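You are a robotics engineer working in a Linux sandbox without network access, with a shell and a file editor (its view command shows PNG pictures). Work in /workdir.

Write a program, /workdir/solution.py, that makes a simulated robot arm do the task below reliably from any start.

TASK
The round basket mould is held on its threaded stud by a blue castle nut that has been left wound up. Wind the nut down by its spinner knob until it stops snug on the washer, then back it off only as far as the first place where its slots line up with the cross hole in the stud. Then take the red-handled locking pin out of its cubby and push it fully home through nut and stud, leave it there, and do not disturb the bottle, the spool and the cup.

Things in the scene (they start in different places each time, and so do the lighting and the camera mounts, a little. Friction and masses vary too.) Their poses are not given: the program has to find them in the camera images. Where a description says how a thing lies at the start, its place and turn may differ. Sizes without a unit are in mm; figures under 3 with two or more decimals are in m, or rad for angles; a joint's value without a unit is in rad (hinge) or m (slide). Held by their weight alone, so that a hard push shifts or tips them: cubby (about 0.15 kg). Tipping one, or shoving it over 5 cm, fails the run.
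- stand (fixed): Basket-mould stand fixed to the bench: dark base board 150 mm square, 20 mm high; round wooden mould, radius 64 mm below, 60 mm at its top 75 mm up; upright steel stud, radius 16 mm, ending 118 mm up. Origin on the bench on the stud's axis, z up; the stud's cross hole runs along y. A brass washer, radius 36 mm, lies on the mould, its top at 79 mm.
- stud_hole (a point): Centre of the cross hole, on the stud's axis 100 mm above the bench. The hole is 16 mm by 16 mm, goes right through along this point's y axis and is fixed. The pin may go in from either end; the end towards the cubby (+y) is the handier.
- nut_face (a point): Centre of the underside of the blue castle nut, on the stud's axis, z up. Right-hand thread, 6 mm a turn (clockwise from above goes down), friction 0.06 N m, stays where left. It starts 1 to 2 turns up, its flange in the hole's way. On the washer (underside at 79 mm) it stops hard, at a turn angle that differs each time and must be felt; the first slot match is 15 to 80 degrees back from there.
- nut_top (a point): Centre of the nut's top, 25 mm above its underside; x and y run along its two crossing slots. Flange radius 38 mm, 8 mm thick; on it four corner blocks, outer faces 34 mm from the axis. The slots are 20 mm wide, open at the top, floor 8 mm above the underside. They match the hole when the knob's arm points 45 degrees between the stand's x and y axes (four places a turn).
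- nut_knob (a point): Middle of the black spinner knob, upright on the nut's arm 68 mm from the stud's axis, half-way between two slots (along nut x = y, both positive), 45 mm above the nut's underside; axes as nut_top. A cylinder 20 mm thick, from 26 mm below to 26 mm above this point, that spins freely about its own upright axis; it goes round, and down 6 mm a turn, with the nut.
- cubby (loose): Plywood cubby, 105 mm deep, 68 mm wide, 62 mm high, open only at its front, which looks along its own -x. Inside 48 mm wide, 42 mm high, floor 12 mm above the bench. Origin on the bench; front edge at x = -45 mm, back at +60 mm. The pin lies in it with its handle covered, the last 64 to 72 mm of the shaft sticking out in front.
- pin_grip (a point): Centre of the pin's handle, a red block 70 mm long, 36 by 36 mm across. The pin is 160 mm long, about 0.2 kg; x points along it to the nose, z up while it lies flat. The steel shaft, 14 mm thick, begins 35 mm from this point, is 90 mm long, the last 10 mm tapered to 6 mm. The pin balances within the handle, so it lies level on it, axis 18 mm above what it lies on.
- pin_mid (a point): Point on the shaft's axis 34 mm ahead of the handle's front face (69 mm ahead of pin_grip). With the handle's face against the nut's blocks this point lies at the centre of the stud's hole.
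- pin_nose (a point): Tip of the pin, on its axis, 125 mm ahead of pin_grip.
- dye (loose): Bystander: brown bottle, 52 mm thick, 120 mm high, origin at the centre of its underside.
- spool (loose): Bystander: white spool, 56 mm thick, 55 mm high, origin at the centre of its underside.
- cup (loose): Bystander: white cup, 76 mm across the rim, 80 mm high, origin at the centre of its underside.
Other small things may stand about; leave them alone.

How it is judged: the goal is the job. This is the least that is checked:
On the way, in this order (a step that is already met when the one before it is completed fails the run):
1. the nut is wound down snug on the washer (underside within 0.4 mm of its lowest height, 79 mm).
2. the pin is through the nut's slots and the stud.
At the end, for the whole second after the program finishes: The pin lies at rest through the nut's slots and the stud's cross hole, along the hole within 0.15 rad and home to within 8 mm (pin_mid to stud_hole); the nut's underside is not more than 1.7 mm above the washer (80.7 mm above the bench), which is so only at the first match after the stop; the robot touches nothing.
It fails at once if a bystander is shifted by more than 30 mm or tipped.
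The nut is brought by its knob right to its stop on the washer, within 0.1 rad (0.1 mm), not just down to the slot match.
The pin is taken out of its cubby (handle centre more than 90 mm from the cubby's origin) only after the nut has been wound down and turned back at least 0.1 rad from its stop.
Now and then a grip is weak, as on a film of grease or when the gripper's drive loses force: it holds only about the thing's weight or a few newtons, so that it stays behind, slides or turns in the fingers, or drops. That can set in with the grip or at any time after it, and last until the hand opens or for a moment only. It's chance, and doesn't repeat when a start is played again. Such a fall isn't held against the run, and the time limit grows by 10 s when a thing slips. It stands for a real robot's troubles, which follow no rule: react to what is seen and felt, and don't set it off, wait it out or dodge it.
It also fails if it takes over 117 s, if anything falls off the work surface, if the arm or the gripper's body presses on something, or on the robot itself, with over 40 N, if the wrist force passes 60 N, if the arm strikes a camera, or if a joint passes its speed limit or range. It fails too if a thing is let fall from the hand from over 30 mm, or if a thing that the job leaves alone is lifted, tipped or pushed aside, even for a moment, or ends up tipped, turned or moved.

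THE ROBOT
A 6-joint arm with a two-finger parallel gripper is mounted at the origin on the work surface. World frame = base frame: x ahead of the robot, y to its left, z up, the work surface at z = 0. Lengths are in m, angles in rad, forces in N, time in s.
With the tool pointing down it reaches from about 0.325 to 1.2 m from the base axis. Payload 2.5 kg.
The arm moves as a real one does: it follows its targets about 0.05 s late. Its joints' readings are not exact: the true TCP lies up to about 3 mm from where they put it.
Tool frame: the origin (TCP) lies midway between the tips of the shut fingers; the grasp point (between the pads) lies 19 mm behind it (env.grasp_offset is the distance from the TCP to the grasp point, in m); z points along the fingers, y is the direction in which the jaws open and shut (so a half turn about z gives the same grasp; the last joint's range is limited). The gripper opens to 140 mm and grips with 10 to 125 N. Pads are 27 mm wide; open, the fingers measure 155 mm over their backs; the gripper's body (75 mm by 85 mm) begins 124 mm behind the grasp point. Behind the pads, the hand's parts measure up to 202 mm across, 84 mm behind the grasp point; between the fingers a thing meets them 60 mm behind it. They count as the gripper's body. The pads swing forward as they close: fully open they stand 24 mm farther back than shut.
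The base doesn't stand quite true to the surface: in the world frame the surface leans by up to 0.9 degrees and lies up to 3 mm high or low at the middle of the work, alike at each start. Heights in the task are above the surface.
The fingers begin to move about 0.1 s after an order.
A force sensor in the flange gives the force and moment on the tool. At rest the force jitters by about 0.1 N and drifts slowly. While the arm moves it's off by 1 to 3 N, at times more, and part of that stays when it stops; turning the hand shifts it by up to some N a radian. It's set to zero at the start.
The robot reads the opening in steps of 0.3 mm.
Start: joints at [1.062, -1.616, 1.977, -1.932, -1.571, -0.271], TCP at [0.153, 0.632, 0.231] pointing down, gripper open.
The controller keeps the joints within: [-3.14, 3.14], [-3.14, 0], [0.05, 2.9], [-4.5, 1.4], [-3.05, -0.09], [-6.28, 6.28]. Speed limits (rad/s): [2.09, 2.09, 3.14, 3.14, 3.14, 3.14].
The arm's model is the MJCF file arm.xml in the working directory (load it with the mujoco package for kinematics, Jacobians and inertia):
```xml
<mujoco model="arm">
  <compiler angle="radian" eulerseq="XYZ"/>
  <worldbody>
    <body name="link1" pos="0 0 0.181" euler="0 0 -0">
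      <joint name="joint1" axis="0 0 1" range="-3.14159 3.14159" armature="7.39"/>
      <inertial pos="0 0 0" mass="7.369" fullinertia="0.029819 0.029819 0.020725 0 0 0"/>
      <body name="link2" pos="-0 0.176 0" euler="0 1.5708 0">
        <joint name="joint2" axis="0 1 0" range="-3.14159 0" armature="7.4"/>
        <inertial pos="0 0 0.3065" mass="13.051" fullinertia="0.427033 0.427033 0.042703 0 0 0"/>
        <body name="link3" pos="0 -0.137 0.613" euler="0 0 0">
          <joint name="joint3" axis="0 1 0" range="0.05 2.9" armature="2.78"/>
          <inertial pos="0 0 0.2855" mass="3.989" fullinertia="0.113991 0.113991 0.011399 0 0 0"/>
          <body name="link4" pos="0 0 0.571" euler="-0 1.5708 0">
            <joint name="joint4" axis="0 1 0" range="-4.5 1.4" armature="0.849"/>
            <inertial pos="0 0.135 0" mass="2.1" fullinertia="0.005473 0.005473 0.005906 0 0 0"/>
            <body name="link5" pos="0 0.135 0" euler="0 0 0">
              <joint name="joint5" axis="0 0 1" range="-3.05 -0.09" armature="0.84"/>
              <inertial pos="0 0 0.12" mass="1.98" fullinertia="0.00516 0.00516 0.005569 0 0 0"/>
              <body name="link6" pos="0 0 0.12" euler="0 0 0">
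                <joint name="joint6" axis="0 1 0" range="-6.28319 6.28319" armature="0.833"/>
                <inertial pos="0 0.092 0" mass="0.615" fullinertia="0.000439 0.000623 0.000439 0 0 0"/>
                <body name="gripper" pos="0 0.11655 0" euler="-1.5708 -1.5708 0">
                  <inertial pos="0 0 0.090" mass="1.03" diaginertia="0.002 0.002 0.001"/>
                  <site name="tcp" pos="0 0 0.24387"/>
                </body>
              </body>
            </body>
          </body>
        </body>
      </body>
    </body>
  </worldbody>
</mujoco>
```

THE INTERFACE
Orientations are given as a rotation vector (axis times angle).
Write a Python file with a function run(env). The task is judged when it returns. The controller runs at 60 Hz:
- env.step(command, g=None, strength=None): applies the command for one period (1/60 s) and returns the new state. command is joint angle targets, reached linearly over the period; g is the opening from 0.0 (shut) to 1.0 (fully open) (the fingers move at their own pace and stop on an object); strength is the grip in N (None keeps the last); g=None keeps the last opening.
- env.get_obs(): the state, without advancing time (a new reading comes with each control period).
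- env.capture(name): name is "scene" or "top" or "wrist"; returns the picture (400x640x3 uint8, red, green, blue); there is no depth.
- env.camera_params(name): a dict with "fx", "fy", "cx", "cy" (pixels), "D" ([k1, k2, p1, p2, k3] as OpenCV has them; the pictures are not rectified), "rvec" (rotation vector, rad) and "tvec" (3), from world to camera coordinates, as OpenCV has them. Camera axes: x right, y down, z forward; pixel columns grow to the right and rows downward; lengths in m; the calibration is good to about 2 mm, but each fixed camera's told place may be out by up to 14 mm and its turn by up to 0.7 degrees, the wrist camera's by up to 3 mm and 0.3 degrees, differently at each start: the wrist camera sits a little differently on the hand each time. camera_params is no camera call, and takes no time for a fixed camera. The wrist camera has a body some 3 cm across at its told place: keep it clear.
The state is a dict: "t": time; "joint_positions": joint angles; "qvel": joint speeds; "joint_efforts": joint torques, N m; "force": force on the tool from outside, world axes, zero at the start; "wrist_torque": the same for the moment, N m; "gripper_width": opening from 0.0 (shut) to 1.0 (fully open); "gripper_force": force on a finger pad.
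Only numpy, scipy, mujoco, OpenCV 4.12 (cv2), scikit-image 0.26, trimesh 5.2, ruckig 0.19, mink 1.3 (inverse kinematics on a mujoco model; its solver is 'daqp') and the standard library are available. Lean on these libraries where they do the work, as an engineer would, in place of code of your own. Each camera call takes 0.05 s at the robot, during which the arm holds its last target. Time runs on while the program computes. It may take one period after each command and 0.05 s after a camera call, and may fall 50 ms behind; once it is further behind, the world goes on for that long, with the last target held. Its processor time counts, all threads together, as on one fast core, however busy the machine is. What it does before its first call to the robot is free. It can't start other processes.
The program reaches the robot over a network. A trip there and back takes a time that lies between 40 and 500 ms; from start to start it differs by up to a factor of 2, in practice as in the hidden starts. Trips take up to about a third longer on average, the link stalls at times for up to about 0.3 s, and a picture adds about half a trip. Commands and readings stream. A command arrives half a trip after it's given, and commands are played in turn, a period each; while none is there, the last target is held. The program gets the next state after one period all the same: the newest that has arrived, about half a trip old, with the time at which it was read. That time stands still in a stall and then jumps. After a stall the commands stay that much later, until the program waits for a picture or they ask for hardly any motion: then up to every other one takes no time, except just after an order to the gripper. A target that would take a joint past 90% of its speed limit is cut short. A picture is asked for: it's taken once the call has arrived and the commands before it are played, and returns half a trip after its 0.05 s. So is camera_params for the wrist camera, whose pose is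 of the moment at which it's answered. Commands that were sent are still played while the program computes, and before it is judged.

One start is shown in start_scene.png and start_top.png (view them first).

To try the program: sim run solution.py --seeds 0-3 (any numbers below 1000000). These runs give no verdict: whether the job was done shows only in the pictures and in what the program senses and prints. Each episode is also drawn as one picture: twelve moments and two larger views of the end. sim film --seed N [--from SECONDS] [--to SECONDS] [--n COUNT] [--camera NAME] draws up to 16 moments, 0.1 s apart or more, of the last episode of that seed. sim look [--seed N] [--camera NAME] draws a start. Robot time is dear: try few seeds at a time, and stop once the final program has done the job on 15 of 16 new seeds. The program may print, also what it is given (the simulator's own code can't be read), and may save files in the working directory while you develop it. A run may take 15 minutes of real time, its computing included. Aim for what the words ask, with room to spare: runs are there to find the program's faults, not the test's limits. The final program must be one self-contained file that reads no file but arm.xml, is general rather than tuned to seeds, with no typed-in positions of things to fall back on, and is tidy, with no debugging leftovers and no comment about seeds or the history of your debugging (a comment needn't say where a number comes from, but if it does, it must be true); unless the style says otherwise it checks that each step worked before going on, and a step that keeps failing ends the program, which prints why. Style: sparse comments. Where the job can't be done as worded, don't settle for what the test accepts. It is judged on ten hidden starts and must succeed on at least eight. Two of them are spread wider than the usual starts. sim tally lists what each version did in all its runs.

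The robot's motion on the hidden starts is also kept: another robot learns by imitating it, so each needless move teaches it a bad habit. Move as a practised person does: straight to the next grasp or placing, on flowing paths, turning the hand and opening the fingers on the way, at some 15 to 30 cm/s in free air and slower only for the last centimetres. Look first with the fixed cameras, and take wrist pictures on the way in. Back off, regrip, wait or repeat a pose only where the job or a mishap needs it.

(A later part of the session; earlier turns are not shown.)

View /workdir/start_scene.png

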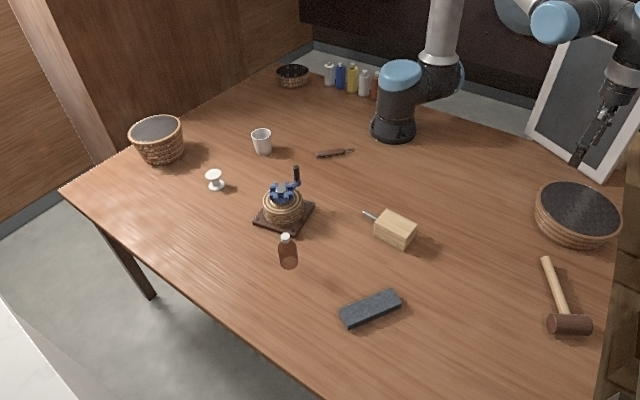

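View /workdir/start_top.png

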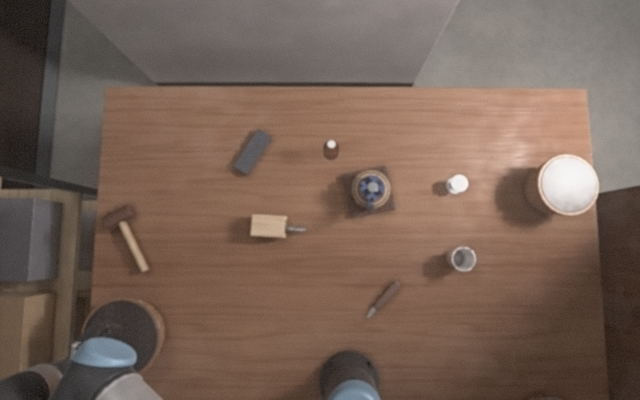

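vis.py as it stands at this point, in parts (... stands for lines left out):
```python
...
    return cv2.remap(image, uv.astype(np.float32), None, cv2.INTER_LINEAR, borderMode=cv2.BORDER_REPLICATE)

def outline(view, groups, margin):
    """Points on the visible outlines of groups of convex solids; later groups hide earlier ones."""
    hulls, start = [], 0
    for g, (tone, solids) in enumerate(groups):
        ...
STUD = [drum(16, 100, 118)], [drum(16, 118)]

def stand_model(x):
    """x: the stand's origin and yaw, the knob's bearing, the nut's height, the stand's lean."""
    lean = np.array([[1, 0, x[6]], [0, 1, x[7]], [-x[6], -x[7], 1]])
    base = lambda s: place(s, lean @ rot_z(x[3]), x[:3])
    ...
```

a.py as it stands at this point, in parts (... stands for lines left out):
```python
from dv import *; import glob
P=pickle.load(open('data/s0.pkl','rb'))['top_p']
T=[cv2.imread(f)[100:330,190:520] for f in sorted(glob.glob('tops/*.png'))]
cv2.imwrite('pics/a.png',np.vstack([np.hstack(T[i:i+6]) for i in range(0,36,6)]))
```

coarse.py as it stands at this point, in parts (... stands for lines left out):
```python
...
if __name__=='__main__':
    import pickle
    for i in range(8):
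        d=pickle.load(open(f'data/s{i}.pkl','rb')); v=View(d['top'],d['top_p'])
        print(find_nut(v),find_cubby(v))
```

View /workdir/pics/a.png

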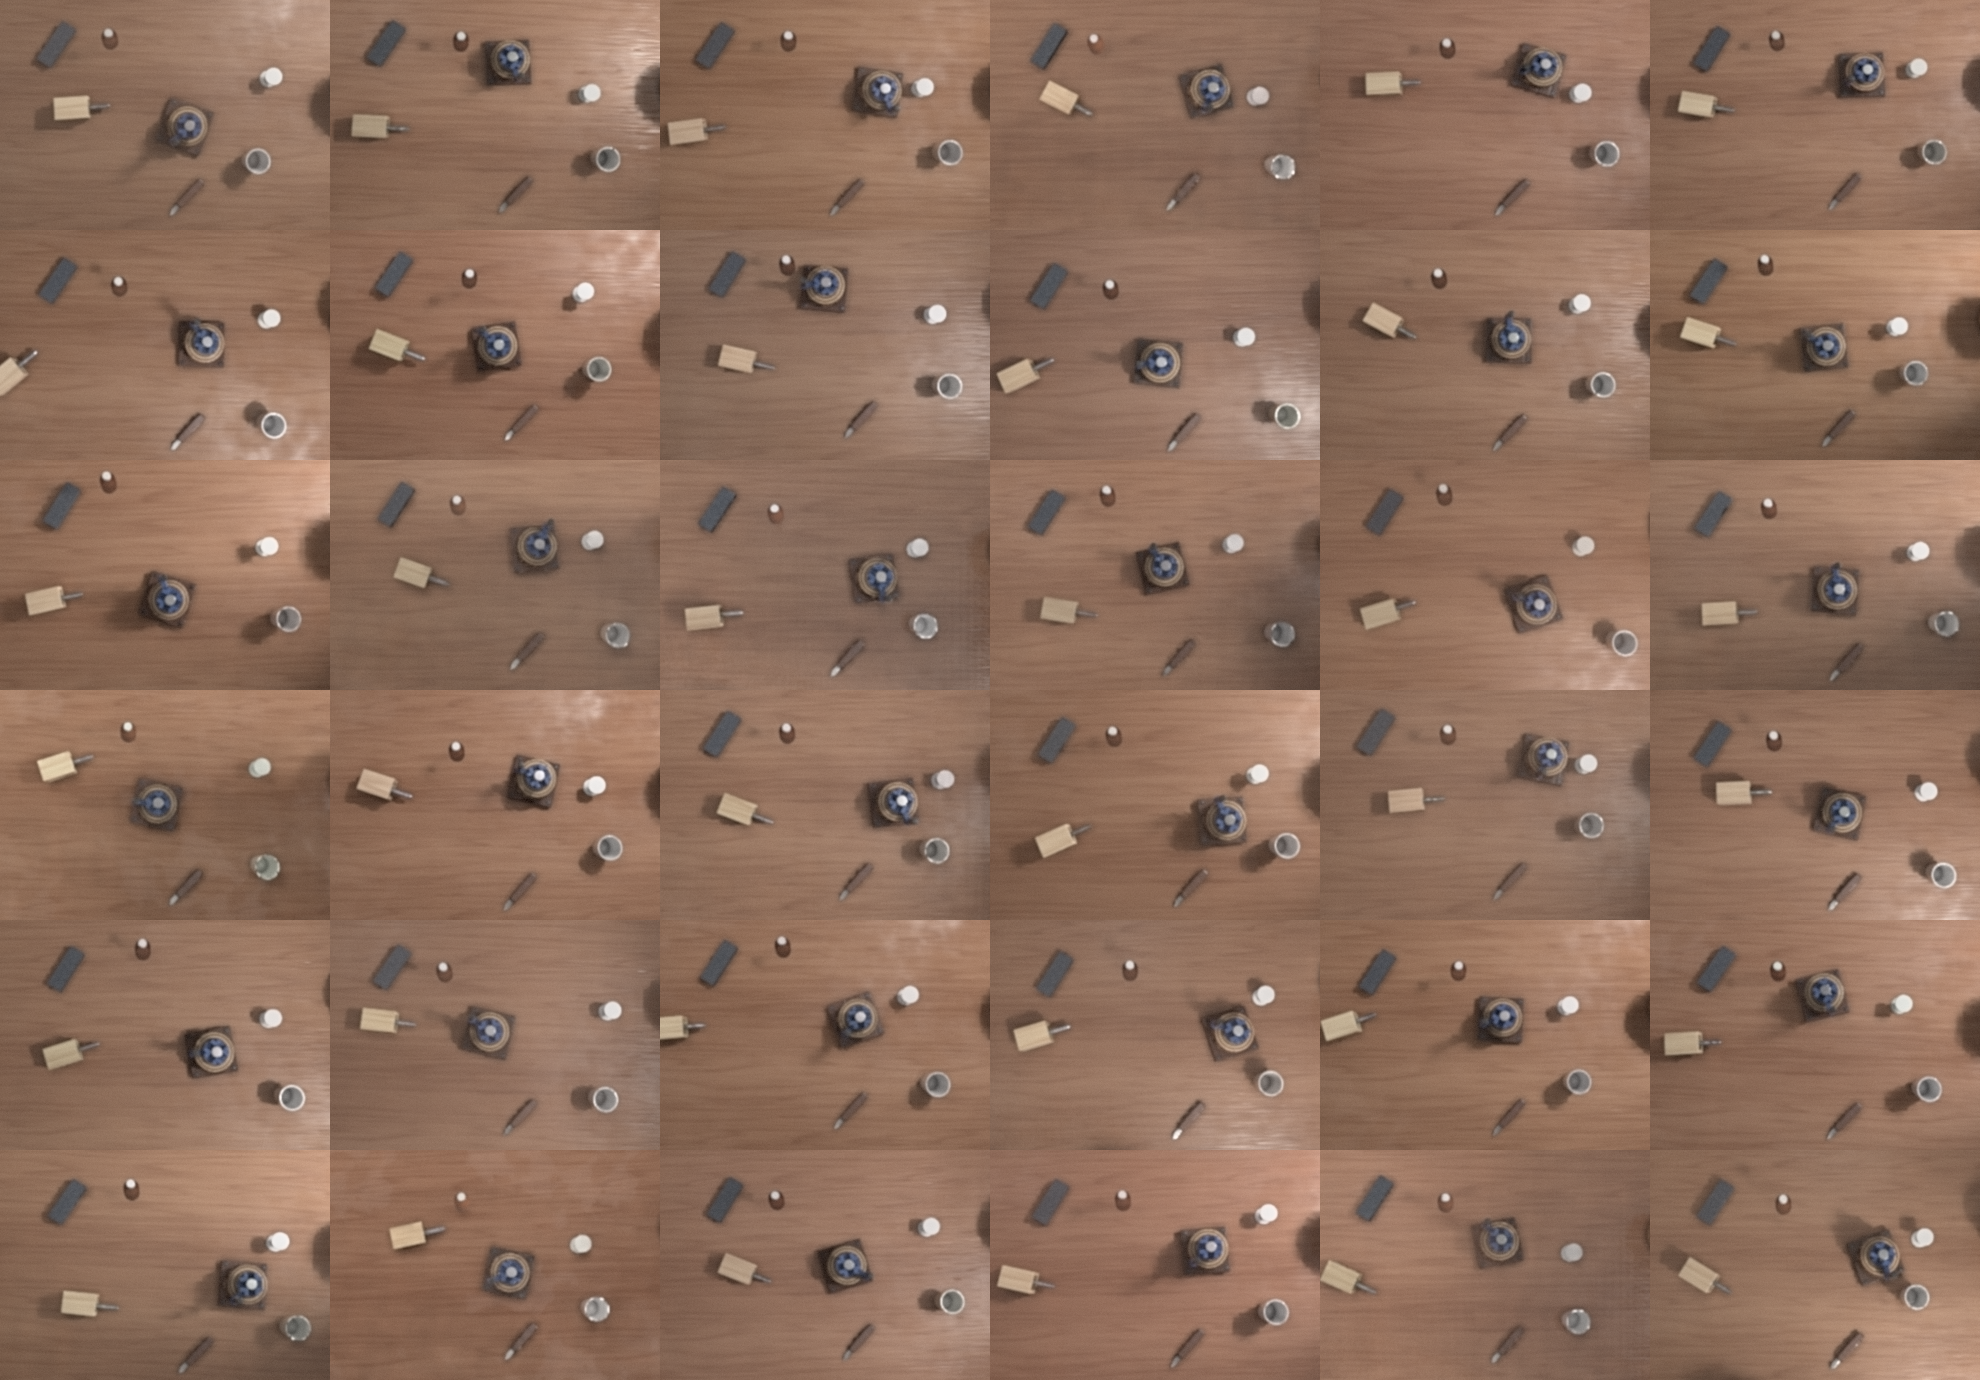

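```bash
cd /workdir; cat > solution.py <<'E'
"""Winds the castle nut down, backs it off to the first slot match and locks it with the pin.

The pin's handle is covered, so the pin is drawn out by its shaft, laid down and taken again by the handle.
Poses are in m and rad; the solids of the picture models are written in mm.
"""
import cv2
import mujoco
import numpy as np
from scipy.ndimage import gaussian_filter1d, uniform_filter1d
from scipy.spatial import cKDTree
from scipy.spatial.transform import Rotation

cv2.setNumThreads(1)

DT = 1 / 60
UP = np.array([0.0, 0.0, 1.0])
TURN = 2 * np.pi
FULL_OPENING = 0.14
TRAVEL_SPEED = 0.28
FEEL_SPEED = 0.025
ACCELERATION = 0.9
YAW_LEVER = 0.15  # m of path that one rad of hand turn counts for
MAX_LEAD = 0.008  # how far the target may run ahead of the readings while feeling; bounds the contact force
GIVE = 0.00016  # m/s of yielding per N

CRANK_RADIUS = 0.068
THREAD = 0.006 / TURN
WASHER_TOP = 0.079
KNOB_GRIP_HEIGHT = 0.039
STOP_MARGIN = 1.0  # rad before the expected stop at which feeling begins
HOLE_HEIGHT = 0.100
NOSE = 0.125
HANDLE_END = 0.035
HOME = 0.073  # handle centre to stud axis when the handle meets the flange
PIN_AXIS = 0.018
CUBBY_FLOOR = 0.012
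BITE = 0.010  # fingertips below the pin's axis
CLEAR_HEIGHT = 0.19


class Mishap(Exception):
    """A step did not work and may be tried again."""


class Failure(Exception):
    """The job cannot go on."""


# ---------------------------------------------------------------- geometry

def wrap(angle, period=TURN):
    return (angle + period / 2) % period - period / 2


def heading(angle):
    return np.stack([np.cos(angle), np.sin(angle), np.zeros_like(angle)], -1)


def bearing(v):
    return np.arctan2(v[1], v[0])


def level(p, z):
    return np.array([p[0], p[1], z])


def rot_z(angle):
    c, s = np.cos(angle), np.sin(angle)
    return np.array([[c, -s, 0], [s, c, 0], [0, 0, 1.0]])


def nose_up(angle):
    c, s = np.cos(angle), np.sin(angle)
    return np.array([[c, 0, -s], [0, 1.0, 0], [s, 0, c]])


def hand_frame(yaw):
    return rot_z(yaw) @ np.diag([1.0, -1.0, -1.0])


def box(x0, x1, y0, y1, z0, z1):
    return np.array([[x, y, z] for x in (x0, x1) for y in (y0, y1) for z in (z0, z1)]) / 1000


def drum(radius, *levels, at=(0, 0), n=32):
    ring = radius * heading(np.arange(n) * TURN / n)
    return np.vstack([ring + [*at, z] for z in levels]) / 1000


def lattice(xs, ys, z=0):
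    return np.array([[x, y, z] for x in xs for y in ys]) / 1000


def place(solids, R, origin):
    return [s @ R.T + origin for s in solids]


def box_gap(points, centre, yaw, half):
    """Signed distance in plan from a rectangle."""
    d = abs(((points - centre) @ rot_z(yaw))[..., :2]) - half
    return np.linalg.norm(np.maximum(d, 0), axis=-1) + np.minimum(d.max(-1), 0)


BOARD = [box(-75, 75, -75, 75, 0, 20)]
BOLT_PLACES = [(x, y) for x in (-62, 62) for y in (-62, 62)]
BOLTS = [drum(5.5, 22, at=at, n=16) for at in BOLT_PLACES]
MOULD = [np.vstack([drum(64, 20), drum(61, 75)])]
RINGS = [(tone, [drum(r, 75, n=48)]) for tone, r in (("dark", 57), ("light", 51), ("dark", 45))]
STUD, STUD_TOP = [drum(16, 100, 118)], [drum(16, 118)]
BLOCK = [box(10, 22, 14, 34, 8, 25), box(14, 34, 10, 22, 8, 25)]
NUT = [drum(38, 8), box(30, 68, -8, 8, 6, 12)] + [s for k in (1, 3, 5, 7) for s in place(BLOCK, rot_z(k * TURN / 8), 0)]
KNOB, KNOB_TOP = [drum(13, 6, 71, at=(68, 0), n=16)], [drum(9.6, 71, at=(68, 0), n=24)]
CUBBY, CUBBY_ROOF = [box(-105, 0, -34, 34, 0, 62)], [box(-100, 0, -28, 28, 54, 62)]
HANDLE = [box(-35, 35, -18, 18, -18, 18)]
SHAFT = [np.vstack([drum(7, 35, 115, n=16), drum(3, 125, n=16)])[:, [2, 0, 1]]]
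OPEN_TIPS = [box(-13.5, 13.5, 70 * s, 77.5 * s, -40, -26.5) for s in (-1, 1)]
OPEN_PADS = [box(-13.5, 13.5, 70 * s, 77.5 * s, -90, -38) for s in (-1, 1)]


def stand_model(x):
    """x: the stand's origin and yaw, the knob's bearing, the nut's height, the stand's lean."""
    lean = np.array([[1, 0, x[6]], [0, 1, x[7]], [-x[6], -x[7], 1]])
    base = lean @ rot_z(x[3]), x[:3]
    nut = lean @ rot_z(x[4]), x[:3] + lean[:, 2] * x[5]
    parts = [("dark", BOARD, base), ("blue", BOLTS, base), (None, MOULD, base), *[(*ring, base) for ring in RINGS],
             ("blue", NUT, nut), (None, STUD, base), ("unblue", STUD_TOP, base), (None, KNOB, nut), ("dark", KNOB_TOP, nut)]
    return [(tone, place(solids, *frame)) for tone, solids, frame in parts]


def pin_model(x):
    """x: the handle's centre, the pin's yaw and its pitch."""
    frame = rot_z(x[3]) @ nose_up(x[4]), x[:3]
    return [("blue", place(SHAFT, *frame)), ("red", place(HANDLE, *frame))]


def cubby_model(x):
    """x: the middle of the mouth's foot and the way it faces, then the pin."""
    frame = rot_z(x[3]), x[:3]
    return [("ply", place(CUBBY, *frame)), *pin_model(x[4:]), (None, place(CUBBY_ROOF, *frame))]


# ---------------------------------------------------------------- pictures

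def tones(image):
    r, g, b = cv2.split(image.astype(np.float32))
    total = r + g + b + 30
    light, blue, red = 0.25 * np.log(total), (b - r) / total, (r - g) / total
    return {"light": light, "dark": -light, "blue": blue, "unblue": -blue, "red": red, "ply": 0.3 * light - red}


def sample(image, uv):
    return cv2.remap(image, uv.astype(np.float32), None, cv2.INTER_LINEAR, borderMode=cv2.BORDER_REPLICATE)


def distance_outside(points, corners):
    side = np.roll(corners, -1, 0) - corners
    normal = side[:, ::-1] * [1, -1] / (np.hypot(*side.T)[:, None] + 1e-9)
    return (points @ normal.T - (corners * normal).sum(1)).max(1)


class View:
    """A picture with its camera, and the solids of the hand that stand in front of the scene."""

    def __init__(self, image, params, pose=None, hand=()):
        self.image, self.params, self.hand = image, params, list(hand)
        self.tone = tones(image) if image is not None else None
        if pose is None:
            R = Rotation.from_rotvec(params["rvec"]).as_matrix()
            pose = R, -R.T @ params["tvec"]
        self.R, self.origin = pose

    def project(self, points):
        p = (points - self.origin) @ self.R.T
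        x, y = p[..., 0] / p[..., 2], p[..., 1] / p[..., 2]
        k1, k2, p1, p2, k3 = self.params["D"]
        r2 = np.minimum(x * x + y * y, 2.0)
        k = 1 + r2 * (k1 + r2 * (k2 + r2 * k3))
        u = x * k + 2 * p1 * x * y + p2 * (r2 + 2 * x * x)
        v = y * k + 2 * p2 * x * y + p1 * (r2 + 2 * y * y)
        return np.stack([u * self.params["fx"] + self.params["cx"], v * self.params["fy"] + self.params["cy"]], -1)

    def plan(self, centre, half, z, step):
        """The tones laid out on the level z, and the place of each cell."""
        xs, ys = (centre[i] + np.arange(-half[i], half[i], step) for i in (0, 1))
        grid = np.stack([*np.meshgrid(xs, ys), np.full((len(ys), len(xs)), z)], -1)
        return tones(sample(self.image, self.project(grid))), grid

    def search(self, origins, yaws, terms):
        """The origin and yaw at which the weighted tones at the terms' points add up highest, and that sum."""
        origins = np.atleast_2d(origins)
        score = np.array([sum(w * sample(self.tone[tone], self.project(points @ rot_z(a).T + origins[:, None])).mean(1)
                              for w, tone, points in terms) for a in yaws])
        i, j = np.unravel_index(score.argmax(), score.shape)
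        return origins[j], yaws[i], score[i, j]

    def outline(self, groups):
        """Points on the visible outlines of groups of convex solids; later groups hide earlier ones."""
        hulls, rows, start = [], [], 0
        for g, (tone, solids) in enumerate([*groups, (None, self.hand)]):
            for solid in solids:
                uv = self.project(solid)
                ids = cv2.convexHull(uv.astype(np.float32), returnPoints=False).ravel()
                uv, ids, start = uv[ids], ids + start, start + len(solid)
                if tone:
                    side = np.roll(uv, -1, 0) - uv
                    length = np.hypot(*side.T)
                    run = np.r_[0, np.cumsum(length)]
                    s = np.arange(1, run[-1], 2.0)
                    k = np.searchsorted(run, s) - 1
                    t = ((s - run[k]) / length[k])[:, None]
                    rows.append((np.full(len(s), g), np.full(len(s), len(hulls)), ids[k], np.roll(ids, -1)[k], t,
                                 uv[k] + t * side[k], side[k, ::-1] * [1, -1] / length[k, None]))
                hulls.append((g, uv))
        group, hull, i, j, t, uv, normal = map(np.concatenate, zip(*rows))
        keep = np.all((uv > 4) & (uv < np.array(self.image.shape[1::-1]) - 5), 1)
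        for h, (g, corners) in enumerate(hulls):
            below, beside = keep & (group < g), keep & (group == g) & (hull != h)
            keep[below] = distance_outside(uv[below], corners) > 2
            keep[beside] = distance_outside(uv[beside] + normal[beside], corners) > 0.5
        return [a[keep] for a in (group, i, j, t, uv, normal)]

    def edges(self, tone, uv, normal, reach):
        """How far along each normal the tone falls most steeply, and how much to trust that."""
        steps = np.arange(-reach - 1.5, reach + 1.6, 0.5)
        profile = sample(self.tone[tone], uv[:, None] + steps[:, None] * normal[:, None])
        fall = -2 * gaussian_filter1d(profile, 1.5, order=1, mode="nearest")
        n = np.arange(len(uv))
        peak = 3 + (fall * (1 - 0.4 * (steps / reach) ** 2))[:, 3:-3].argmax(1)
        peak += fall[n[:, None], peak[:, None] + [-1, 0, 1]].argmax(1) - 1
        a, b, c = (fall[n, peak + d] for d in (-1, 0, 1))
        offset = steps[peak] + 0.25 * np.clip((c - a) / np.maximum(2 * b - a - c, 1e-6), -1, 1)
        return offset, np.clip(b / 0.025, 0, 1) * (b >= np.maximum(a, c))

    def fit(self, model, guess, spread, reaches=(7, 4, 2.5, 2)):
        """Fits model(x) to the picture's edges. Returns x and, per tone, the share of outline that was found."""
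        def corners(x):
            return self.project(np.vstack([s for _, solids in model(x) for s in solids]))

        guess, spread = np.array(guess, float), np.array(spread, float)
        x = guess.copy()
        for reach in reaches:
            groups = model(x)
            group, i, j, t, uv, normal = self.outline(groups)
            offset, trust = np.zeros((2, len(group)))
            for g in np.unique(group):
                own = group == g
                offset[own], trust[own] = self.edges(groups[g][0], uv[own], normal[own], reach)
            here = corners(x)
            shifts = [(corners(x + 0.01 * d) - here) / 0.01 for d in np.diag(spread)]
            J = np.stack([(((1 - t) * m[i] + t * m[j]) * normal).sum(1) for m in shifts], 1)
            d = np.zeros(len(x))
            for _ in range(8):
                w = trust / (1 + ((J @ d - offset) / (0.25 * reach)) ** 2)
                d = np.linalg.solve(J.T @ (J * w[:, None]) + 2 * np.eye(len(x)), J.T @ (w * offset) + 2 * (guess - x) / spread)
            x += d * spread
        found = (abs(J @ d - offset) < 1.2) & (trust > 0.3)
        names = np.array([tone for tone, _ in groups])[group]
        return x, {tone: found[names == tone].sum() / max((names == tone).sum(), 10) for tone, _ in groups if tone}


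def strongest(layer, grid, inner, outer):
    score = cv2.filter2D(layer, -1, inner / inner.sum() - outer / outer.sum())
    best = np.unravel_index(score.argmax(), score.shape)
    return score[best], level(grid[best], 0)


def spot_nut(view, centre, half, step):
    tone, grid = view.plan(centre, half, 0.105, step)
    n = int(0.062 / step)
    r = np.hypot(*np.mgrid[-n:n + 1, -n:n + 1]) * step
    layer = np.clip(tone["blue"], -0.08, 0.15) + np.clip(tone["blue"], 0.02, 0.15) + 0.15 * tone["dark"]
    return strongest(layer, grid, (r > 0.018) & (r < 0.036), (r > 0.043) & (r < 0.06))


def spot_cubby(view, centre, half):
    """The mouth's place and the way it faces, from above."""
    tone, grid = view.plan(centre, half, 0.062, 0.004)
    cells = lattice(range(-80, 81, 4), range(-80, 81, 4)).reshape(41, 41, 3).transpose(1, 0, 2)
    layer = tone["ply"] - np.clip(tone["blue"] + 0.1, 0, 1)
    tries = []
    for yaw in np.radians(np.arange(0, 180, 6)):
        gap = box_gap(cells, 0, yaw, (0.0525, 0.034))
        tries.append((*strongest(layer, grid, gap < 0, (gap > 0) & (gap < 0.014)), yaw))
    score, middle, yaw = max(tries, key=lambda t: t[0])
    if score < 0.02:
        raise Failure("the cubby is not to be seen")
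    along = range(75, 115, 5)
    _, yaw, _ = view.search(middle, yaw + np.array([0, np.pi]),
                            [(1, "blue", lattice(along, (-6, 0, 6), 30)), (-1, "blue", lattice(along, (-25, 25), 30))])
    x, _ = view.fit(lambda x: [("ply", place(CUBBY, rot_z(x[2]), level(x, 0)))],
                    [*(middle + 0.0525 * heading(yaw))[:2], yaw], [0.01, 0.01, 0.1], (3, 2))
    return np.r_[x[:2], 0, x[2]]


def spot_clutter(view, centre, half):
    """Points of the white things (bottle cap, spool, cup), taken as tall, and of all grey things."""
    points = []
    for z, light in ((0.115, 0.06), (0.01, -np.inf)):
        tone, grid = view.plan(centre, half, z, 0.005)
        excess = {}
        for name in ("blue", "light"):
            coarse = np.uint8(np.clip((tone[name] - np.median(tone[name])) * 300 + 128, 0, 255))
            excess[name] = (coarse.astype(float) - cv2.medianBlur(coarse, 41)) / 300
        mask = np.uint8((excess["blue"] > 0.07) & (excess["light"] > light))
        points.append(grid[cv2.morphologyEx(mask, cv2.MORPH_OPEN, np.ones((3, 3))) > 0] * [1, 1, 0])
    return points


def measure_stand(view, near, nut_height):
    _, centre = spot_nut(view, near, (0.1, 0.1), 0.0015)
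    centre = centre + (0.105 - nut_height - 0.014) * (view.origin - centre) * [1, 1, 0] / (0.105 - view.origin[2])
    top = nut_height * 1000
    _, knob, _ = view.search(centre, np.radians(np.arange(0, 360, 2)),
                             [(1, "blue", lattice(range(42, 60, 2), (-5, 0, 5), top + 12)),
                              (0.5, "dark", drum(5, top + 71, at=(68, 0)))])

    def border(half, z):
        return np.vstack([lattice([half], range(-66, 67, 6), z) @ rot_z(k * TURN / 4) for k in range(4)])

    bolts = np.vstack([drum(3, 22, at=at, n=8) for at in BOLT_PLACES])
    _, yaw, _ = view.search(centre, np.radians(np.arange(-45, 45)),
                            [(1, "dark", border(70, 20)), (-1, "dark", border(81, 10)), (0.5, "blue", bolts)])
    x, found = view.fit(stand_model, [*centre, yaw, knob, nut_height, 0, 0], [0.005, 0.005, 0.004, 0.05, 0.1, 0.005, 0.01, 0.01])
    if min(found["blue"], found["dark"]) < 0.4:
        raise Mishap("the stand is not clear in the wrist picture")
    return x


def shaft_terms(z):
    along = range(80, 121, 5)
    return [(1, "blue", lattice(along, (-4, 0, 4), z)), (-0.6, "blue", lattice(along, (-12, 12), z)),
            (-0.4, "blue", lattice((130, 134, 138), (-3, 0, 3), z))]


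def measure_cubby(view, near):
    """The cubby and the pin in it."""
    R = rot_z(near[3])
    inner = np.vstack([lattice(range(-60, 0, 8), (-30, 30), 62), lattice([-4], range(-28, 29, 8), 4)])
    outer = np.vstack([lattice(range(-60, 0, 8), (-40, 40), 62), lattice([5], range(-28, 29, 8), 0)])
    mouth, yaw, _ = view.search(near[:3] + lattice(range(-21, 22, 3), range(-21, 22, 3)) @ R.T,
                                near[3] + np.radians(np.arange(-9, 10, 3)), [(1, "ply", inner), (-1, "ply", outer)])
    starts = mouth + lattice(range(-75, 50, 3), range(-10, 11, 2), 30) @ rot_z(yaw).T
    pin, pin_yaw, _ = view.search(starts, yaw + np.radians([-4, -2, 0, 2, 4]), shaft_terms(0))
    x, found = view.fit(cubby_model, [*mouth, yaw, *pin, pin_yaw, 0],
                        [0.005, 0.005, 0.0003, 0.05, 0.005, 0.005, 0.0003, 0.05, 0.003])
    if min(found["ply"], found["blue"]) < 0.3:
        raise Mishap("no pin is seen in the cubby")
    return x[:4], x[4:]


def spot_handle(view, centre, z):
    tone, grid = view.plan(centre, (0.3, 0.3), z, 0.003)
    count, _, stats, middles = cv2.connectedComponentsWithStats(np.uint8(tone["red"] > 0.3))
    if count > 1:
        k = 1 + stats[1:, cv2.CC_STAT_AREA].argmax()
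        if stats[k, cv2.CC_STAT_AREA] > 60:
            return grid[int(middles[k, 1]), int(middles[k, 0])]
    return None


def measure_loose_pin(view, bench):
    """A pin that may lie anywhere and at any slant; None if its handle is out of sight."""
    tries = []
    for height in (0.018, 0.055, 0.095):
        middle = spot_handle(view, view.origin, bench + height + 0.01)
        if middle is None:
            continue
        terms = [(1, "red", lattice(range(-30, 31, 10), (-13, 0, 13), 18)), (-0.5, "red", lattice(range(-30, 31, 10), (-26, 26))),
                 (1, "blue", lattice(range(50, 111, 10), (-3, 3))), (-1, "blue", lattice(range(50, 111, 10), (-14, 14)))]
        origin, yaw, _ = view.search(middle + lattice(range(-9, 10, 3), range(-9, 10, 3), -10), np.radians(np.arange(-270, 90, 5)), terms)
        x, found = view.fit(pin_model, [*origin, yaw, 0], [0.02, 0.02, 0.03, 0.1, 0.3], (10, 7, 4, 2.5, 2))
        tries.append((2 * found["red"] + found["blue"], x))
    return max(tries, key=lambda t: t[0])[1] if tries else None


# ---------------------------------------------------------------- motion

def rounded(points, blend):
    path, t = [points[0]], np.linspace(0, 1, 24)[:, None]
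    for a, b, c in zip(points, points[1:], points[2:]):
        enter, leave = (b + (p - b) * min(blend / (np.linalg.norm(p - b) + 1e-9), 0.5) for p in (a, c))
        path.extend((1 - t) ** 2 * enter + 2 * t * (1 - t) * b + t * t * leave)
    return np.array([*path, points[-1]])


def timed(path, speed, feel):
    """One pose per period along the path, the last `feel` m slowly, and the index at which that part begins."""
    run = np.r_[0, np.cumsum(np.linalg.norm(np.diff(path * [1, 1, 1, YAW_LEVER], axis=0), axis=1) + 1e-9)]
    s = np.linspace(0, run[-1], int(run[-1] / 0.001) + 5)
    poses, ds = np.stack([np.interp(s, run, c) for c in path.T], 1), s[1]
    smooth = uniform_filter1d(poses[:, :3], 5, axis=0, mode="nearest")
    bend = np.pad(np.linalg.norm(np.diff(smooth, 2, axis=0), axis=1)[2:-2] / ds ** 2, 3)[:len(s)]
    slow = s > run[-1] - feel
    v = np.minimum(np.where(slow, FEEL_SPEED, speed), np.sqrt(1.3 * ACCELERATION / (bend + 1e-6)))
    v[[0, -1]] = 0
    gain = 2 * ACCELERATION * s
    v = np.sqrt(np.maximum(np.minimum(np.minimum.accumulate(v * v - gain) + gain,
                                      np.minimum.accumulate((v * v + gain)[::-1])[::-1] - gain), 0))
    t = np.r_[0, np.cumsum(2 * ds / (v[1:] + v[:-1]))]
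    ticks = np.arange(-4 * DT, t[-1] + 5 * DT, DT)
    track = uniform_filter1d(np.stack([np.interp(ticks, t, c) for c in poses.T], 1), 9, axis=0, mode="nearest")
    return track, min(np.searchsorted(ticks, t[slow][0]), len(track) - 1) if slow.any() else len(track)


class Arm:
    """Moves the downward-pointing hand by poses (x, y, z, yaw) and takes its pictures."""

    def __init__(self, env, model):
        self.env, self.model, self.data = env, model, mujoco.MjData(model)
        self.read(env.get_obs())
        self.q = np.array(self.obs["joint_positions"])
        self.pose = np.r_[self.tcp, bearing(self.frame[:, 0])]
        self.opening, self.strength = FULL_OPENING, 20
        self.tare, self.drift = np.zeros(3), np.zeros(3)
        self.lens = env.camera_params("wrist")
        told = View(None, self.lens)
        self.eye_turn, self.eye_place = told.R @ self.frame, (told.origin - self.tcp) @ self.frame

    @property
    def force(self):
        return self.obs["force"] - self.tare

    def kinematics(self, q):
        self.data.qpos[:] = q
        mujoco.mj_kinematics(self.model, self.data)
        return self.data.site_xpos[0].copy(), self.data.site_xmat[0].reshape(3, 3).copy()

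    def read(self, obs):
        self.obs, self.width = obs, obs["gripper_width"] * FULL_OPENING
        self.tcp, self.frame = self.kinematics(obs["joint_positions"])

    def step(self, pose=None):
        if pose is not None:
            self.pose, goal, J = pose, hand_frame(pose[3]), np.zeros((6, 6))
            for _ in range(2):
                p, R = self.kinematics(self.q)
                mujoco.mj_comPos(self.model, self.data)
                mujoco.mj_jacSite(self.model, self.data, J[:3], J[3:], 0)
                error = np.r_[pose[:3] - p, 0.5 * np.cross(R.T, goal.T).sum(0)]
                self.q = self.q + np.linalg.solve(J.T @ J + 1e-6 * np.eye(6), J.T @ error)
        self.read(self.env.step(self.q, self.opening / FULL_OPENING, self.strength))

    def follow(self, path, speed=TRAVEL_SPEED, feel=0.0, until=None, give=None):
        """Runs along the path, yielding to the force give(); returns whether until() cut it short."""
        track, feel_from = timed(path, speed, feel)
        self.drift, i, rate = np.zeros(3), 0.0, 1.0
        while i < len(track) - 1:
            if i > feel_from:
                lead = min(np.linalg.norm(self.pose[:3] - self.tcp), (i - feel_from) * FEEL_SPEED * DT)
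                rate += 0.3 * (np.clip((MAX_LEAD - lead) / 0.003, 0, 1) - rate)
            i = min(i + rate, len(track) - 1)
            if give:
                self.drift += GIVE * DT * give()
            k = min(int(i), len(track) - 2)
            self.step(track[k] + (i - k) * (track[k + 1] - track[k]) + np.r_[self.drift, 0])
            if until and until():
                return True
            if np.linalg.norm(self.force) > 45:
                raise Mishap("the hand ran into something")
        return False

    def move(self, *points, yaw=None, blend=0.08, turn_within=None, **how):
        """Goes by way of the points, rounding their corners; the turn is spread over the legs turn_within."""
        points = np.array([self.pose[:3], *points])
        legs = np.linalg.norm(np.diff(points, axis=0), axis=1) + 1e-9
        if turn_within is not None:
            legs = legs * np.isin(np.arange(len(legs)), turn_within)
        turn = 0 if yaw is None else yaw - self.pose[3]
        yaws = self.pose[3] + turn * np.r_[0, np.cumsum(legs)] / legs.sum()
        return self.follow(rounded(np.c_[points, yaws], blend), **how)

    def wait(self, done, limit):
        for _ in range(int(limit / DT)):
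            if done():
                return True
            self.step()
        return False

    def settle(self, until=None):
        """Waits for the readings to catch up with the last target; returns whether until() came true."""
        def arrived():
            return np.linalg.norm(self.pose[:3] - self.tcp) < 0.0006 and abs(self.obs["qvel"]).max() < 0.02
        self.wait(lambda: arrived() or until and until(), 0.8)
        return bool(until and until())

    def grip(self, width, strength, what):
        def closed():
            if self.obs["gripper_force"] < 0.2 and self.width > width + 0.004:
                self.tare = self.obs["force"].copy()
            widths.append((self.obs["t"], self.width))
            lately = [w for t, w in widths if t > self.obs["t"] - 0.07]
            return self.width < widths[0][1] - 0.002 and max(lately) - min(lately) < 0.0004 and len(set(widths[-6:])) > 3

        widths = []
        self.opening, self.strength = 0.0, strength
        self.wait(closed, 2.0)
        if not self.holds(width):
            raise Mishap(f"the fingers missed the {what}")

    def holds(self, width):
        return abs(self.width - width) < 0.004

    def release(self, opening):
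        self.opening = opening
        if not self.wait(lambda: self.width > opening - 0.006, 3.0):
            raise Failure("the fingers do not open")

    def look(self):
        for _ in range(3):
            self.step()
        image = self.env.capture("wrist")
        self.read(self.env.get_obs())
        half = self.width * 500
        fingers = [solid for s in (-1, 1) for solid in (box(-14, 14, s * half, s * (half + 9), -75, -24 * (half / 70) ** 2),
                                                       box(-21, 21, s * (half + 3), s * (half + 45), -125, -68))]
        return View(image, self.lens, (self.eye_turn @ self.frame.T, self.tcp + self.frame @ self.eye_place),
                    place(fingers, self.frame, self.tcp))

    def align_eye(self):
        """Corrects the wrist camera's place by where it sees the tips of the open fingers."""
        def model(x):
            frame = self.frame, self.tcp + self.frame @ x
            return [("dark", place(OPEN_TIPS, *frame)), (None, place(OPEN_PADS, *frame))]

        view = self.look()
        view.hand = []
        shift, found = view.fit(model, np.zeros(3), [0.003] * 3, (10, 6, 3, 2))
        if found["dark"] > 0.5 and np.linalg.norm(shift) < 0.007:
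            self.eye_place = self.eye_place - shift


# ---------------------------------------------------------------- the job

class Job:
    def __init__(self, env, model):
        self.arm = Arm(env, model)
        self.arm.align_eye()
        top = View(env.capture("top"), env.camera_params("top"))
        reach = (0.6, 0.05), (0.34, 0.52)
        score, self.stand = spot_nut(top, *reach, 0.003)
        if score < 0.04:
            raise Failure("the nut is not to be seen")
        self.cubby = spot_cubby(top, *reach)
        self.tall, self.flat = (self.apart(points) for points in spot_clutter(top, *reach))
        self.stand_yaw, self.knob, self.nut_height = 0.0, 0.0, WASHER_TOP + 1.5 * TURN * THREAD
        self.pin, self.hold = None, 0.0

    def apart(self, points):
        """The points that belong to neither the stand nor the cubby with its pin."""
        own = box_gap(points, self.cubby[:3], self.cubby[3], (0.11, 0.05)) < 0
        return points[~own & (np.linalg.norm(points - self.stand, axis=1) > 0.105)]

    @property
    def bench(self):
        return self.stand[2]

    @property
    def inward(self):
        """The direction in which the pin goes in."""
        return self.stand_yaw - TURN / 4

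    def facing(self, yaw):
        return self.inward + wrap(yaw - self.inward)

    def fly(self, goal, yaw, over=CLEAR_HEIGHT, **how):
        """Goes to goal, rising to the height `over` first and coming down from it last."""
        here, z = self.arm.pose[:3], self.bench + over
        up, down = [level(here, z)] * bool(here[2] < z - 0.01), [level(goal, z)] * bool(goal[2] < z - 0.01)
        return self.arm.move(*up, *down, goal, yaw=self.facing(yaw), turn_within=[len(up)], blend=0.035, **how)

    # ------------------------------------------------------------ the nut

    def see_stand(self):
        x = measure_stand(self.arm.look(), self.stand, self.nut_height)
        self.stand, self.stand_yaw, self.knob, self.nut_height = x[:3], x[3], x[4], x[5]

    def approach_stand(self):
        """Looks from the side of the way in, where parallax shows how high the nut stands."""
        self.arm.opening = 0.05
        told = self.stand.copy()
        self.fly(self.stand + [-0.12, 0.06, 0.22], self.inward)
        self.see_stand()
        self.cubby[:3] += self.stand - told
        self.tall, self.flat = self.tall + level(self.stand - told, 0), self.flat + level(self.stand - told, 0)

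    def take_knob(self):
        self.axis = self.stand + (self.nut_height + KNOB_GRIP_HEIGHT) * UP
        self.fly(self.axis + CRANK_RADIUS * heading(self.knob), self.inward, over=0.21)
        self.arm.grip(0.019, 15, "knob")

    def crank(self, turn, speed, feel=0.0, until=None):
        arm = self.arm

        def give():
            out = heading(bearing(arm.tcp - self.axis))
            return (arm.force @ out) * out + arm.force[2] * UP

        angles = np.linspace(0, turn, int(abs(turn) * 150) + 2)
        start = bearing(arm.pose[:3] - self.axis)
        self.axis[2] = arm.pose[2]
        path = self.axis + CRANK_RADIUS * heading(start + angles) + THREAD * angles[:, None] * UP
        stopped = arm.follow(np.c_[path, np.full(len(path), arm.pose[3])], speed, feel * CRANK_RADIUS,
                             lambda: not arm.holds(0.019) or until and until(), give)
        self.axis += arm.drift
        if not arm.holds(0.019):
            raise Mishap("the knob slipped from the fingers")
        return stopped

    def wind_down(self):
        """Cranks to the stop and returns the knob's bearing at the first match back from there."""
        arm, overrun = self.arm, 2.0

        def resisted():
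            return arm.force @ heading(bearing(arm.tcp - self.axis) + TURN / 4) > 6

        expected = max(self.nut_height - WASHER_TOP, 0) / THREAD
        if not self.crank(-expected - overrun, 0.18, STOP_MARGIN + overrun, resisted):
            raise Mishap("the nut's stop was not felt")
        middle = bearing(arm.tcp - self.axis) + np.radians(49)
        self.nut_height = WASHER_TOP + 0.0008
        return middle + wrap(self.stand_yaw + TURN / 8 - middle, TURN / 4)

    def set_nut(self):
        arm, match = self.arm, None
        for _ in range(5):
            try:
                if match is None:
                    self.approach_stand()
                self.take_knob()
                if match is None:
                    match = self.wind_down()
                self.crank(wrap(match - bearing(arm.pose[:3] - self.axis)), 0.12)
            except Mishap as mishap:
                print(f"{mishap}; looking again")
            arm.release(0.05)
            if match is not None:
                way = heading(bearing(self.cubby[:3] - self.stand))
                self.fly(self.stand + 0.04 * (way - heading(self.inward)) + 0.21 * UP, self.inward)
                try:
                    self.see_stand()
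                except Mishap as mishap:
                    print(mishap)
                    continue
                match += wrap(self.stand_yaw + TURN / 8 - match, TURN / 4)
                if abs(wrap(self.knob - match)) < 0.08:
                    return
                print("the slots are off the hole; correcting")
        raise Failure("the nut could not be brought to its stop and back to the slot match")

    # ------------------------------------------------------------ the pin

    def lost(self, width):
        return lambda: not self.arm.holds(width)

    def in_cubby(self):
        rear = self.pin[:3] - HANDLE_END * heading(self.pin[3])
        x, y, z = (rear - self.cubby[:3]) @ rot_z(self.cubby[3])
        return -0.11 < x < 0.003 and abs(y) < 0.025 and z < 0.05

    def off_home(self):
        """The handle's centre from its home: along the hole (negative is short), across it and up."""
        return (self.pin[:3] - self.stand) @ rot_z(self.inward) + [HOME, 0, -HOLE_HEIGHT]

    def in_hole(self):
        along, across, up = self.off_home()
        return along > -0.05 and abs(across) < 0.012 and abs(up) < 0.018 and abs(wrap(self.pin[3] - self.inward)) < 0.15

    def on_bench(self):
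        return self.pin[2] - self.bench < PIN_AXIS + 0.008 and abs(self.pin[4]) < 0.12

    def see_cubby(self):
        self.arm.opening = 0.07
        self.fly(level(self.cubby[:3] + 0.024 * heading(self.cubby[3]), self.bench + 0.15), self.cubby[3], over=0.15)
        self.cubby, self.pin = measure_cubby(self.arm.look(), np.r_[self.cubby[:2], self.bench, self.cubby[3]])

    def see_pin(self, view, spread):
        self.pin, found = view.fit(pin_model, self.pin, spread, (14, 9, 5, 2.5, 2))
        return found

    def find_pin(self):
        """Looks for the pin after a mishap: where it last was, then by the stand, then in the cubby."""
        arm = self.arm
        if self.pin is None:
            return self.see_cubby()
        for spot in (self.pin[:3], self.stand - 0.1 * heading(self.inward)):
            arm.release(max(arm.opening, arm.width + 0.014, 0.05))
            self.fly(level(spot - 0.03 * heading(arm.pose[3]), self.bench + 0.21), arm.pose[3])
            pin = measure_loose_pin(arm.look(), self.bench)
            if pin is not None:
                self.pin = pin
                return self.see_cubby() if self.in_cubby() else None
            if self.in_cubby():
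                break
        self.see_cubby()

    def free_spot(self, start, yaw):
        """The nearest place and yaw for the pin on the bench that leave the hand room to change its grip."""
        fingers = np.vstack([lattice(range(-20, 101, 20), (-42, 0, 42)), lattice([-35], (-18, 18)), lattice([125], (-4, 4))])
        knuckles = lattice(range(-20, 101, 20), (-80, -40, 0, 40, 80))
        shifts = lattice(range(-90, 91, 15), range(-120, 121, 15)) @ rot_z(yaw).T
        cubby_middle = self.cubby[:3] - 0.0525 * heading(self.cubby[3])
        trees = [cKDTree(np.vstack([points, 10 * UP])) for points in (self.flat, self.tall)]
        best = []
        for turn in np.radians(np.arange(-60, 61, 15)):
            low, high = (level(start, 0) + shifts[:, None] + points @ rot_z(yaw + turn).T for points in (fingers, knuckles))
            gaps = [box_gap(low, self.stand, self.stand_yaw, (0.075, 0.075)) - 0.01,
                    box_gap(low, cubby_middle, self.cubby[3], (0.0525, 0.034)) - 0.008,
                    trees[0].query(low, distance_upper_bound=0.02)[0] - 0.015,
                    trees[1].query(high, distance_upper_bound=0.04)[0] - 0.03,
                    np.linalg.norm(low[..., :2], axis=-1) - 0.34]
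            cost = (np.linalg.norm(shifts, axis=1) + 0.08 * abs(turn) + 0.04 * abs(wrap(yaw + turn - self.inward))
                    + 30 * sum(np.maximum(-gap.min(1), 0) for gap in gaps))
            best.append((cost.min(), shifts[cost.argmin()], turn))
        _, shift, turn = min(best, key=lambda b: b[0])
        return level(start + shift, self.bench + PIN_AXIS), yaw + turn

    def lay_down(self, over, tcp_height, press):
        """Puts the held pin on a free spot and lets go, with the fingers wide enough to pass its handle."""
        arm = self.arm
        spot, yaw = self.free_spot(arm.pose[:3] - self.hold * heading(arm.pose[3]), arm.pose[3])
        goal = level(spot + self.hold * heading(yaw), self.bench + tcp_height)
        z = max(arm.pose[2], self.bench + over)
        aside = np.linalg.norm((goal - arm.pose[:3])[:2]) > 0.002 or abs(yaw - arm.pose[3]) > 0.01
        via = [level(arm.pose, z), level(goal, z)] if aside else []
        self.pin = np.r_[spot, yaw, 0]
        arm.move(*via, goal, yaw=yaw, turn_within=[1] if aside else None, blend=0.012, speed=0.18, feel=press,
                 until=lambda: arm.force[2] > 8)
        arm.release(0.064)

    def draw(self):
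        """Pulls the pin straight out of the cubby and lays it down in front."""
        arm, way, yaw = self.arm, heading(self.cubby[3]), self.facing(self.pin[3])
        out = (self.pin[:3] - self.cubby[:3]) @ way
        self.hold, width = (max(0.023 - out, 0.053), 0.014) if out < 0.005 else (0.022 - out, 0.036)
        sagging = out > -0.02
        height = CUBBY_FLOOR + PIN_AXIS - BITE - 0.006 * sagging
        grasp = level(self.pin[:3] + self.hold * heading(yaw), self.bench + height)
        arm.opening = width + 0.026
        self.fly(grasp, yaw, over=0.12)
        arm.grip(width, 40, "pin")
        lift = 0.003 * UP * (not sagging)
        pull = (HANDLE_END + 0.014 - out) * way
        self.pin[:3] += pull + lift
        if arm.move(grasp + lift + 0.002 * way, grasp + lift + pull, blend=0.003, speed=0.15, until=self.lost(width)):
            self.pin[:3] -= grasp + lift + pull - arm.tcp
            raise Mishap("the pin stayed behind")
        view, expected = arm.look(), self.pin[:3].copy()
        origin, _, contrast = view.search(expected + lattice(range(-24, 7, 2), [0]) @ rot_z(yaw).T, [yaw],
                                          [(1, "blue", lattice((116, 119, 122), (-2, 0, 2))), (-1, "blue", lattice((128, 131, 134), (-2, 0, 2)))])
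        slid = (origin - expected) @ heading(yaw)
        if slid < -0.008 or contrast < 0.03 or not arm.holds(width):
            raise Mishap("the pin slid in the fingers")
        self.hold -= slid
        self.lay_down(0.036, PIN_AXIS - BITE - 0.005 * sagging, 0.005)

    def take_handle(self, beside):
        """Grips the handle, sliding along the pin if the fingers are beside it already; returns whether they got right down."""
        arm, grasp = self.arm, self.pin[:3] - BITE * UP
        self.hold = 0.0
        if beside:
            blocked = arm.move(grasp, speed=0.2, until=lambda: np.linalg.norm(arm.force) > 12)
        else:
            arm.opening = 0.052 if self.in_hole() else 0.06
            if self.on_bench():
                grasp[2] = self.bench + PIN_AXIS - BITE
            arm.tare = arm.obs["force"].copy()
            blocked = self.fly(grasp, self.pin[3], over=0.21, feel=0.035, until=lambda: arm.force[2] > 10)
            if blocked:
                arm.move(arm.tcp + 0.002 * UP)
        arm.grip(0.036, 30, "handle")
        return not blocked

    def relay(self):
        """Lays a pin that is held askew flat on the bench."""
        arm = self.arm
        way = heading(arm.pose[3])
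        nose = arm.pose[:3] + NOSE * way
        if np.linalg.norm((nose - self.stand)[:2]) < 0.085:
            back = (nose - self.stand) @ way + 0.095
            arm.move(arm.pose[:3] - back * way, speed=0.06)
        self.hold, arm.strength = 0.0, 15
        self.lay_down(0.09, PIN_AXIS - BITE, 0.03)
        raise Mishap("the pin was laid down again")

    def carry(self):
        """Lifts the pin and brings its nose round in front of the hole."""
        arm = self.arm
        start, z = arm.pose.copy(), self.bench + HOLE_HEIGHT - BITE
        nose = level(start[:3] + NOSE * heading(start[3]) - self.stand, 0)
        u = np.linspace(0, 1, 6)
        around = self.inward + np.pi + wrap(bearing(nose) - self.inward - np.pi) * (1 - u)
        radius = np.linalg.norm(nose) * (1 - u) + 0.088 * u
        yaws = start[3] + (self.inward - start[3]) * u
        points = level(self.stand, z) + radius[:, None] * heading(around) - NOSE * heading(yaws)
        dropped = arm.follow(rounded(np.vstack([start, np.c_[points, yaws][[0, 2, 4, 5]]]), 0.04), until=self.lost(0.036))
        self.pin = np.r_[arm.tcp + BITE * UP, arm.pose[3], 0]
        if not dropped:
            view = arm.look()
            self.pin[:3] = arm.tcp + BITE * UP
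            found = self.see_pin(view, [0.008, 0.008, 0.001, 0.03, 0.1])
            self.hold = (arm.tcp - self.pin[:3]) @ heading(self.inward)
        if not arm.holds(0.036):
            raise Mishap("the pin dropped")
        if found["red"] < 0.4 or abs(self.pin[4]) > 0.15 or abs(self.hold) > 0.012:
            print("the pin shifted in the fingers")
            self.relay()

    def push(self):
        """Feeds the pin through, yielding sideways, until its handle meets the nut."""
        arm, way = self.arm, heading(self.inward)

        def short():
            return (self.stand - arm.tcp) @ way + self.hold - HOME

        def give():
            return arm.force - (arm.force @ way) * way

        def resisted():
            return arm.force @ way < -7 or not arm.holds(0.036)

        arm.tare = arm.obs["force"].copy()
        for _ in range(4):
            travel = (self.stand - arm.pose[:3]) @ way + self.hold - HOME + 0.01
            if not arm.move(arm.pose[:3] + travel * way, speed=0.12, feel=min(travel, 0.102), until=resisted, give=give):
                arm.settle(resisted)
            self.pin = np.r_[arm.tcp - self.hold * way + BITE * UP, self.inward, 0]
            if not arm.holds(0.036):
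                raise Mishap("the pin dropped")
            if short() < 0.004:
                arm.move(arm.pose[:3] - ((arm.pose[:3] - arm.tcp) @ way) * way, speed=0.05)
                return
            arm.move(arm.pose[:3] - ((arm.pose[:3] - arm.tcp) @ way + 0.003) * way, speed=0.02, give=give)
            arm.settle()
        print("the pin does not go in")
        self.relay()

    def leave_pin(self):
        """Lets go, rises and returns whether the pin is seen to be home."""
        arm = self.arm
        arm.release(0.052)
        arm.move(level(arm.pose, self.bench + CLEAR_HEIGHT))
        self.pin = np.r_[self.stand - HOME * heading(self.inward) + HOLE_HEIGHT * UP, self.inward, 0]
        found = self.see_pin(arm.look(), [0.008, 0.008, 0.001, 0.03, 0.02])
        return found["red"] > 0.5 and self.is_home()

    def is_home(self):
        return self.in_hole() and self.off_home()[0] > -0.0028

    def set_pin(self):
        for _ in range(8):
            try:
                self.find_pin()
                if self.is_home():
                    return
                if self.in_hole():
                    self.pin[2:4] = self.bench + HOLE_HEIGHT - 0.002, self.inward
                    self.take_handle(False)
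                else:
                    drawn = self.in_cubby()
                    if drawn:
                        self.draw()
                    if not (self.take_handle(drawn) and self.on_bench()):
                        self.relay()
                    self.carry()
                self.push()
                if self.leave_pin():
                    return
                raise Mishap("the pin is not home")
            except Mishap as mishap:
                print(f"{mishap}; looking again")
        raise Failure("the pin could not be pushed home")


def run(env):
    model = mujoco.MjModel.from_xml_path("arm.xml")
    try:
        job = Job(env, model)
        job.set_nut()
        job.set_pin()
        print("done: the nut is at the first match after its stop and the pin is home")
    except Failure as failure:
        print(f"stopped: {failure}")
E
cat > a.py <<'E'
from solution import *; import glob,pickle,time
np.set_printoptions(precision=3,suppress=True,linewidth=170)
P=pickle.load(open('data/s0.pkl','rb'))['top_p'];T=[]
items=[(cv2.imread(f)[...,::-1].copy(),P) for f in sorted(glob.glob('tops/*.png'))]+[(d['top'],d['top_p']) for d in (pickle.load(open(f'data/s{i}.pkl','rb')) for i in range(8))]
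for im,P in items:
    t=time.time();v=View(im,P); reach = (0.6, 0.05), (0.34, 0.52)
    s,n=spot_nut(v,*reach,.003); c=spot_cubby(v,*reach); tall,flat=spot_clutter(v,*reach); t=time.time()-t
    im2=im.copy(); cv2.circle(im2,tuple(v.project(n+.1*UP).astype(int)),22,(140,100,80),-1); s2,_=spot_nut(View(im2,P),*reach,.003)
    print(round(s,3),round(s2,3),n,c,round(np.linalg.norm(c[:3]-n),3),round(t,2))
    im=im.copy()
    for p in v.project(flat+.01*UP).astype(int): im[p[1],p[0]]=(0,255,0)
    for p in v.project(tall+.115*UP).astype(int): im[p[1],p[0]]=(255,0,0)
    cv2.circle(im,tuple(v.project(n+.1*UP).astype(int)),3,(255,255,0),-1)
    cv2.line(im,tuple(v.project(c[:3]+.03*UP).astype(int)),tuple(v.project(c[:3]+.03*UP+.175*heading(c[3])).astype(int)),(0,255,255))
    T.append(im[100:330,170:500,::-1])
cv2.imwrite('pics/a.png',np.vstack([np.hstack(T[i:i+6]) for i in range(0,48,6)]))
E
python a.py
```

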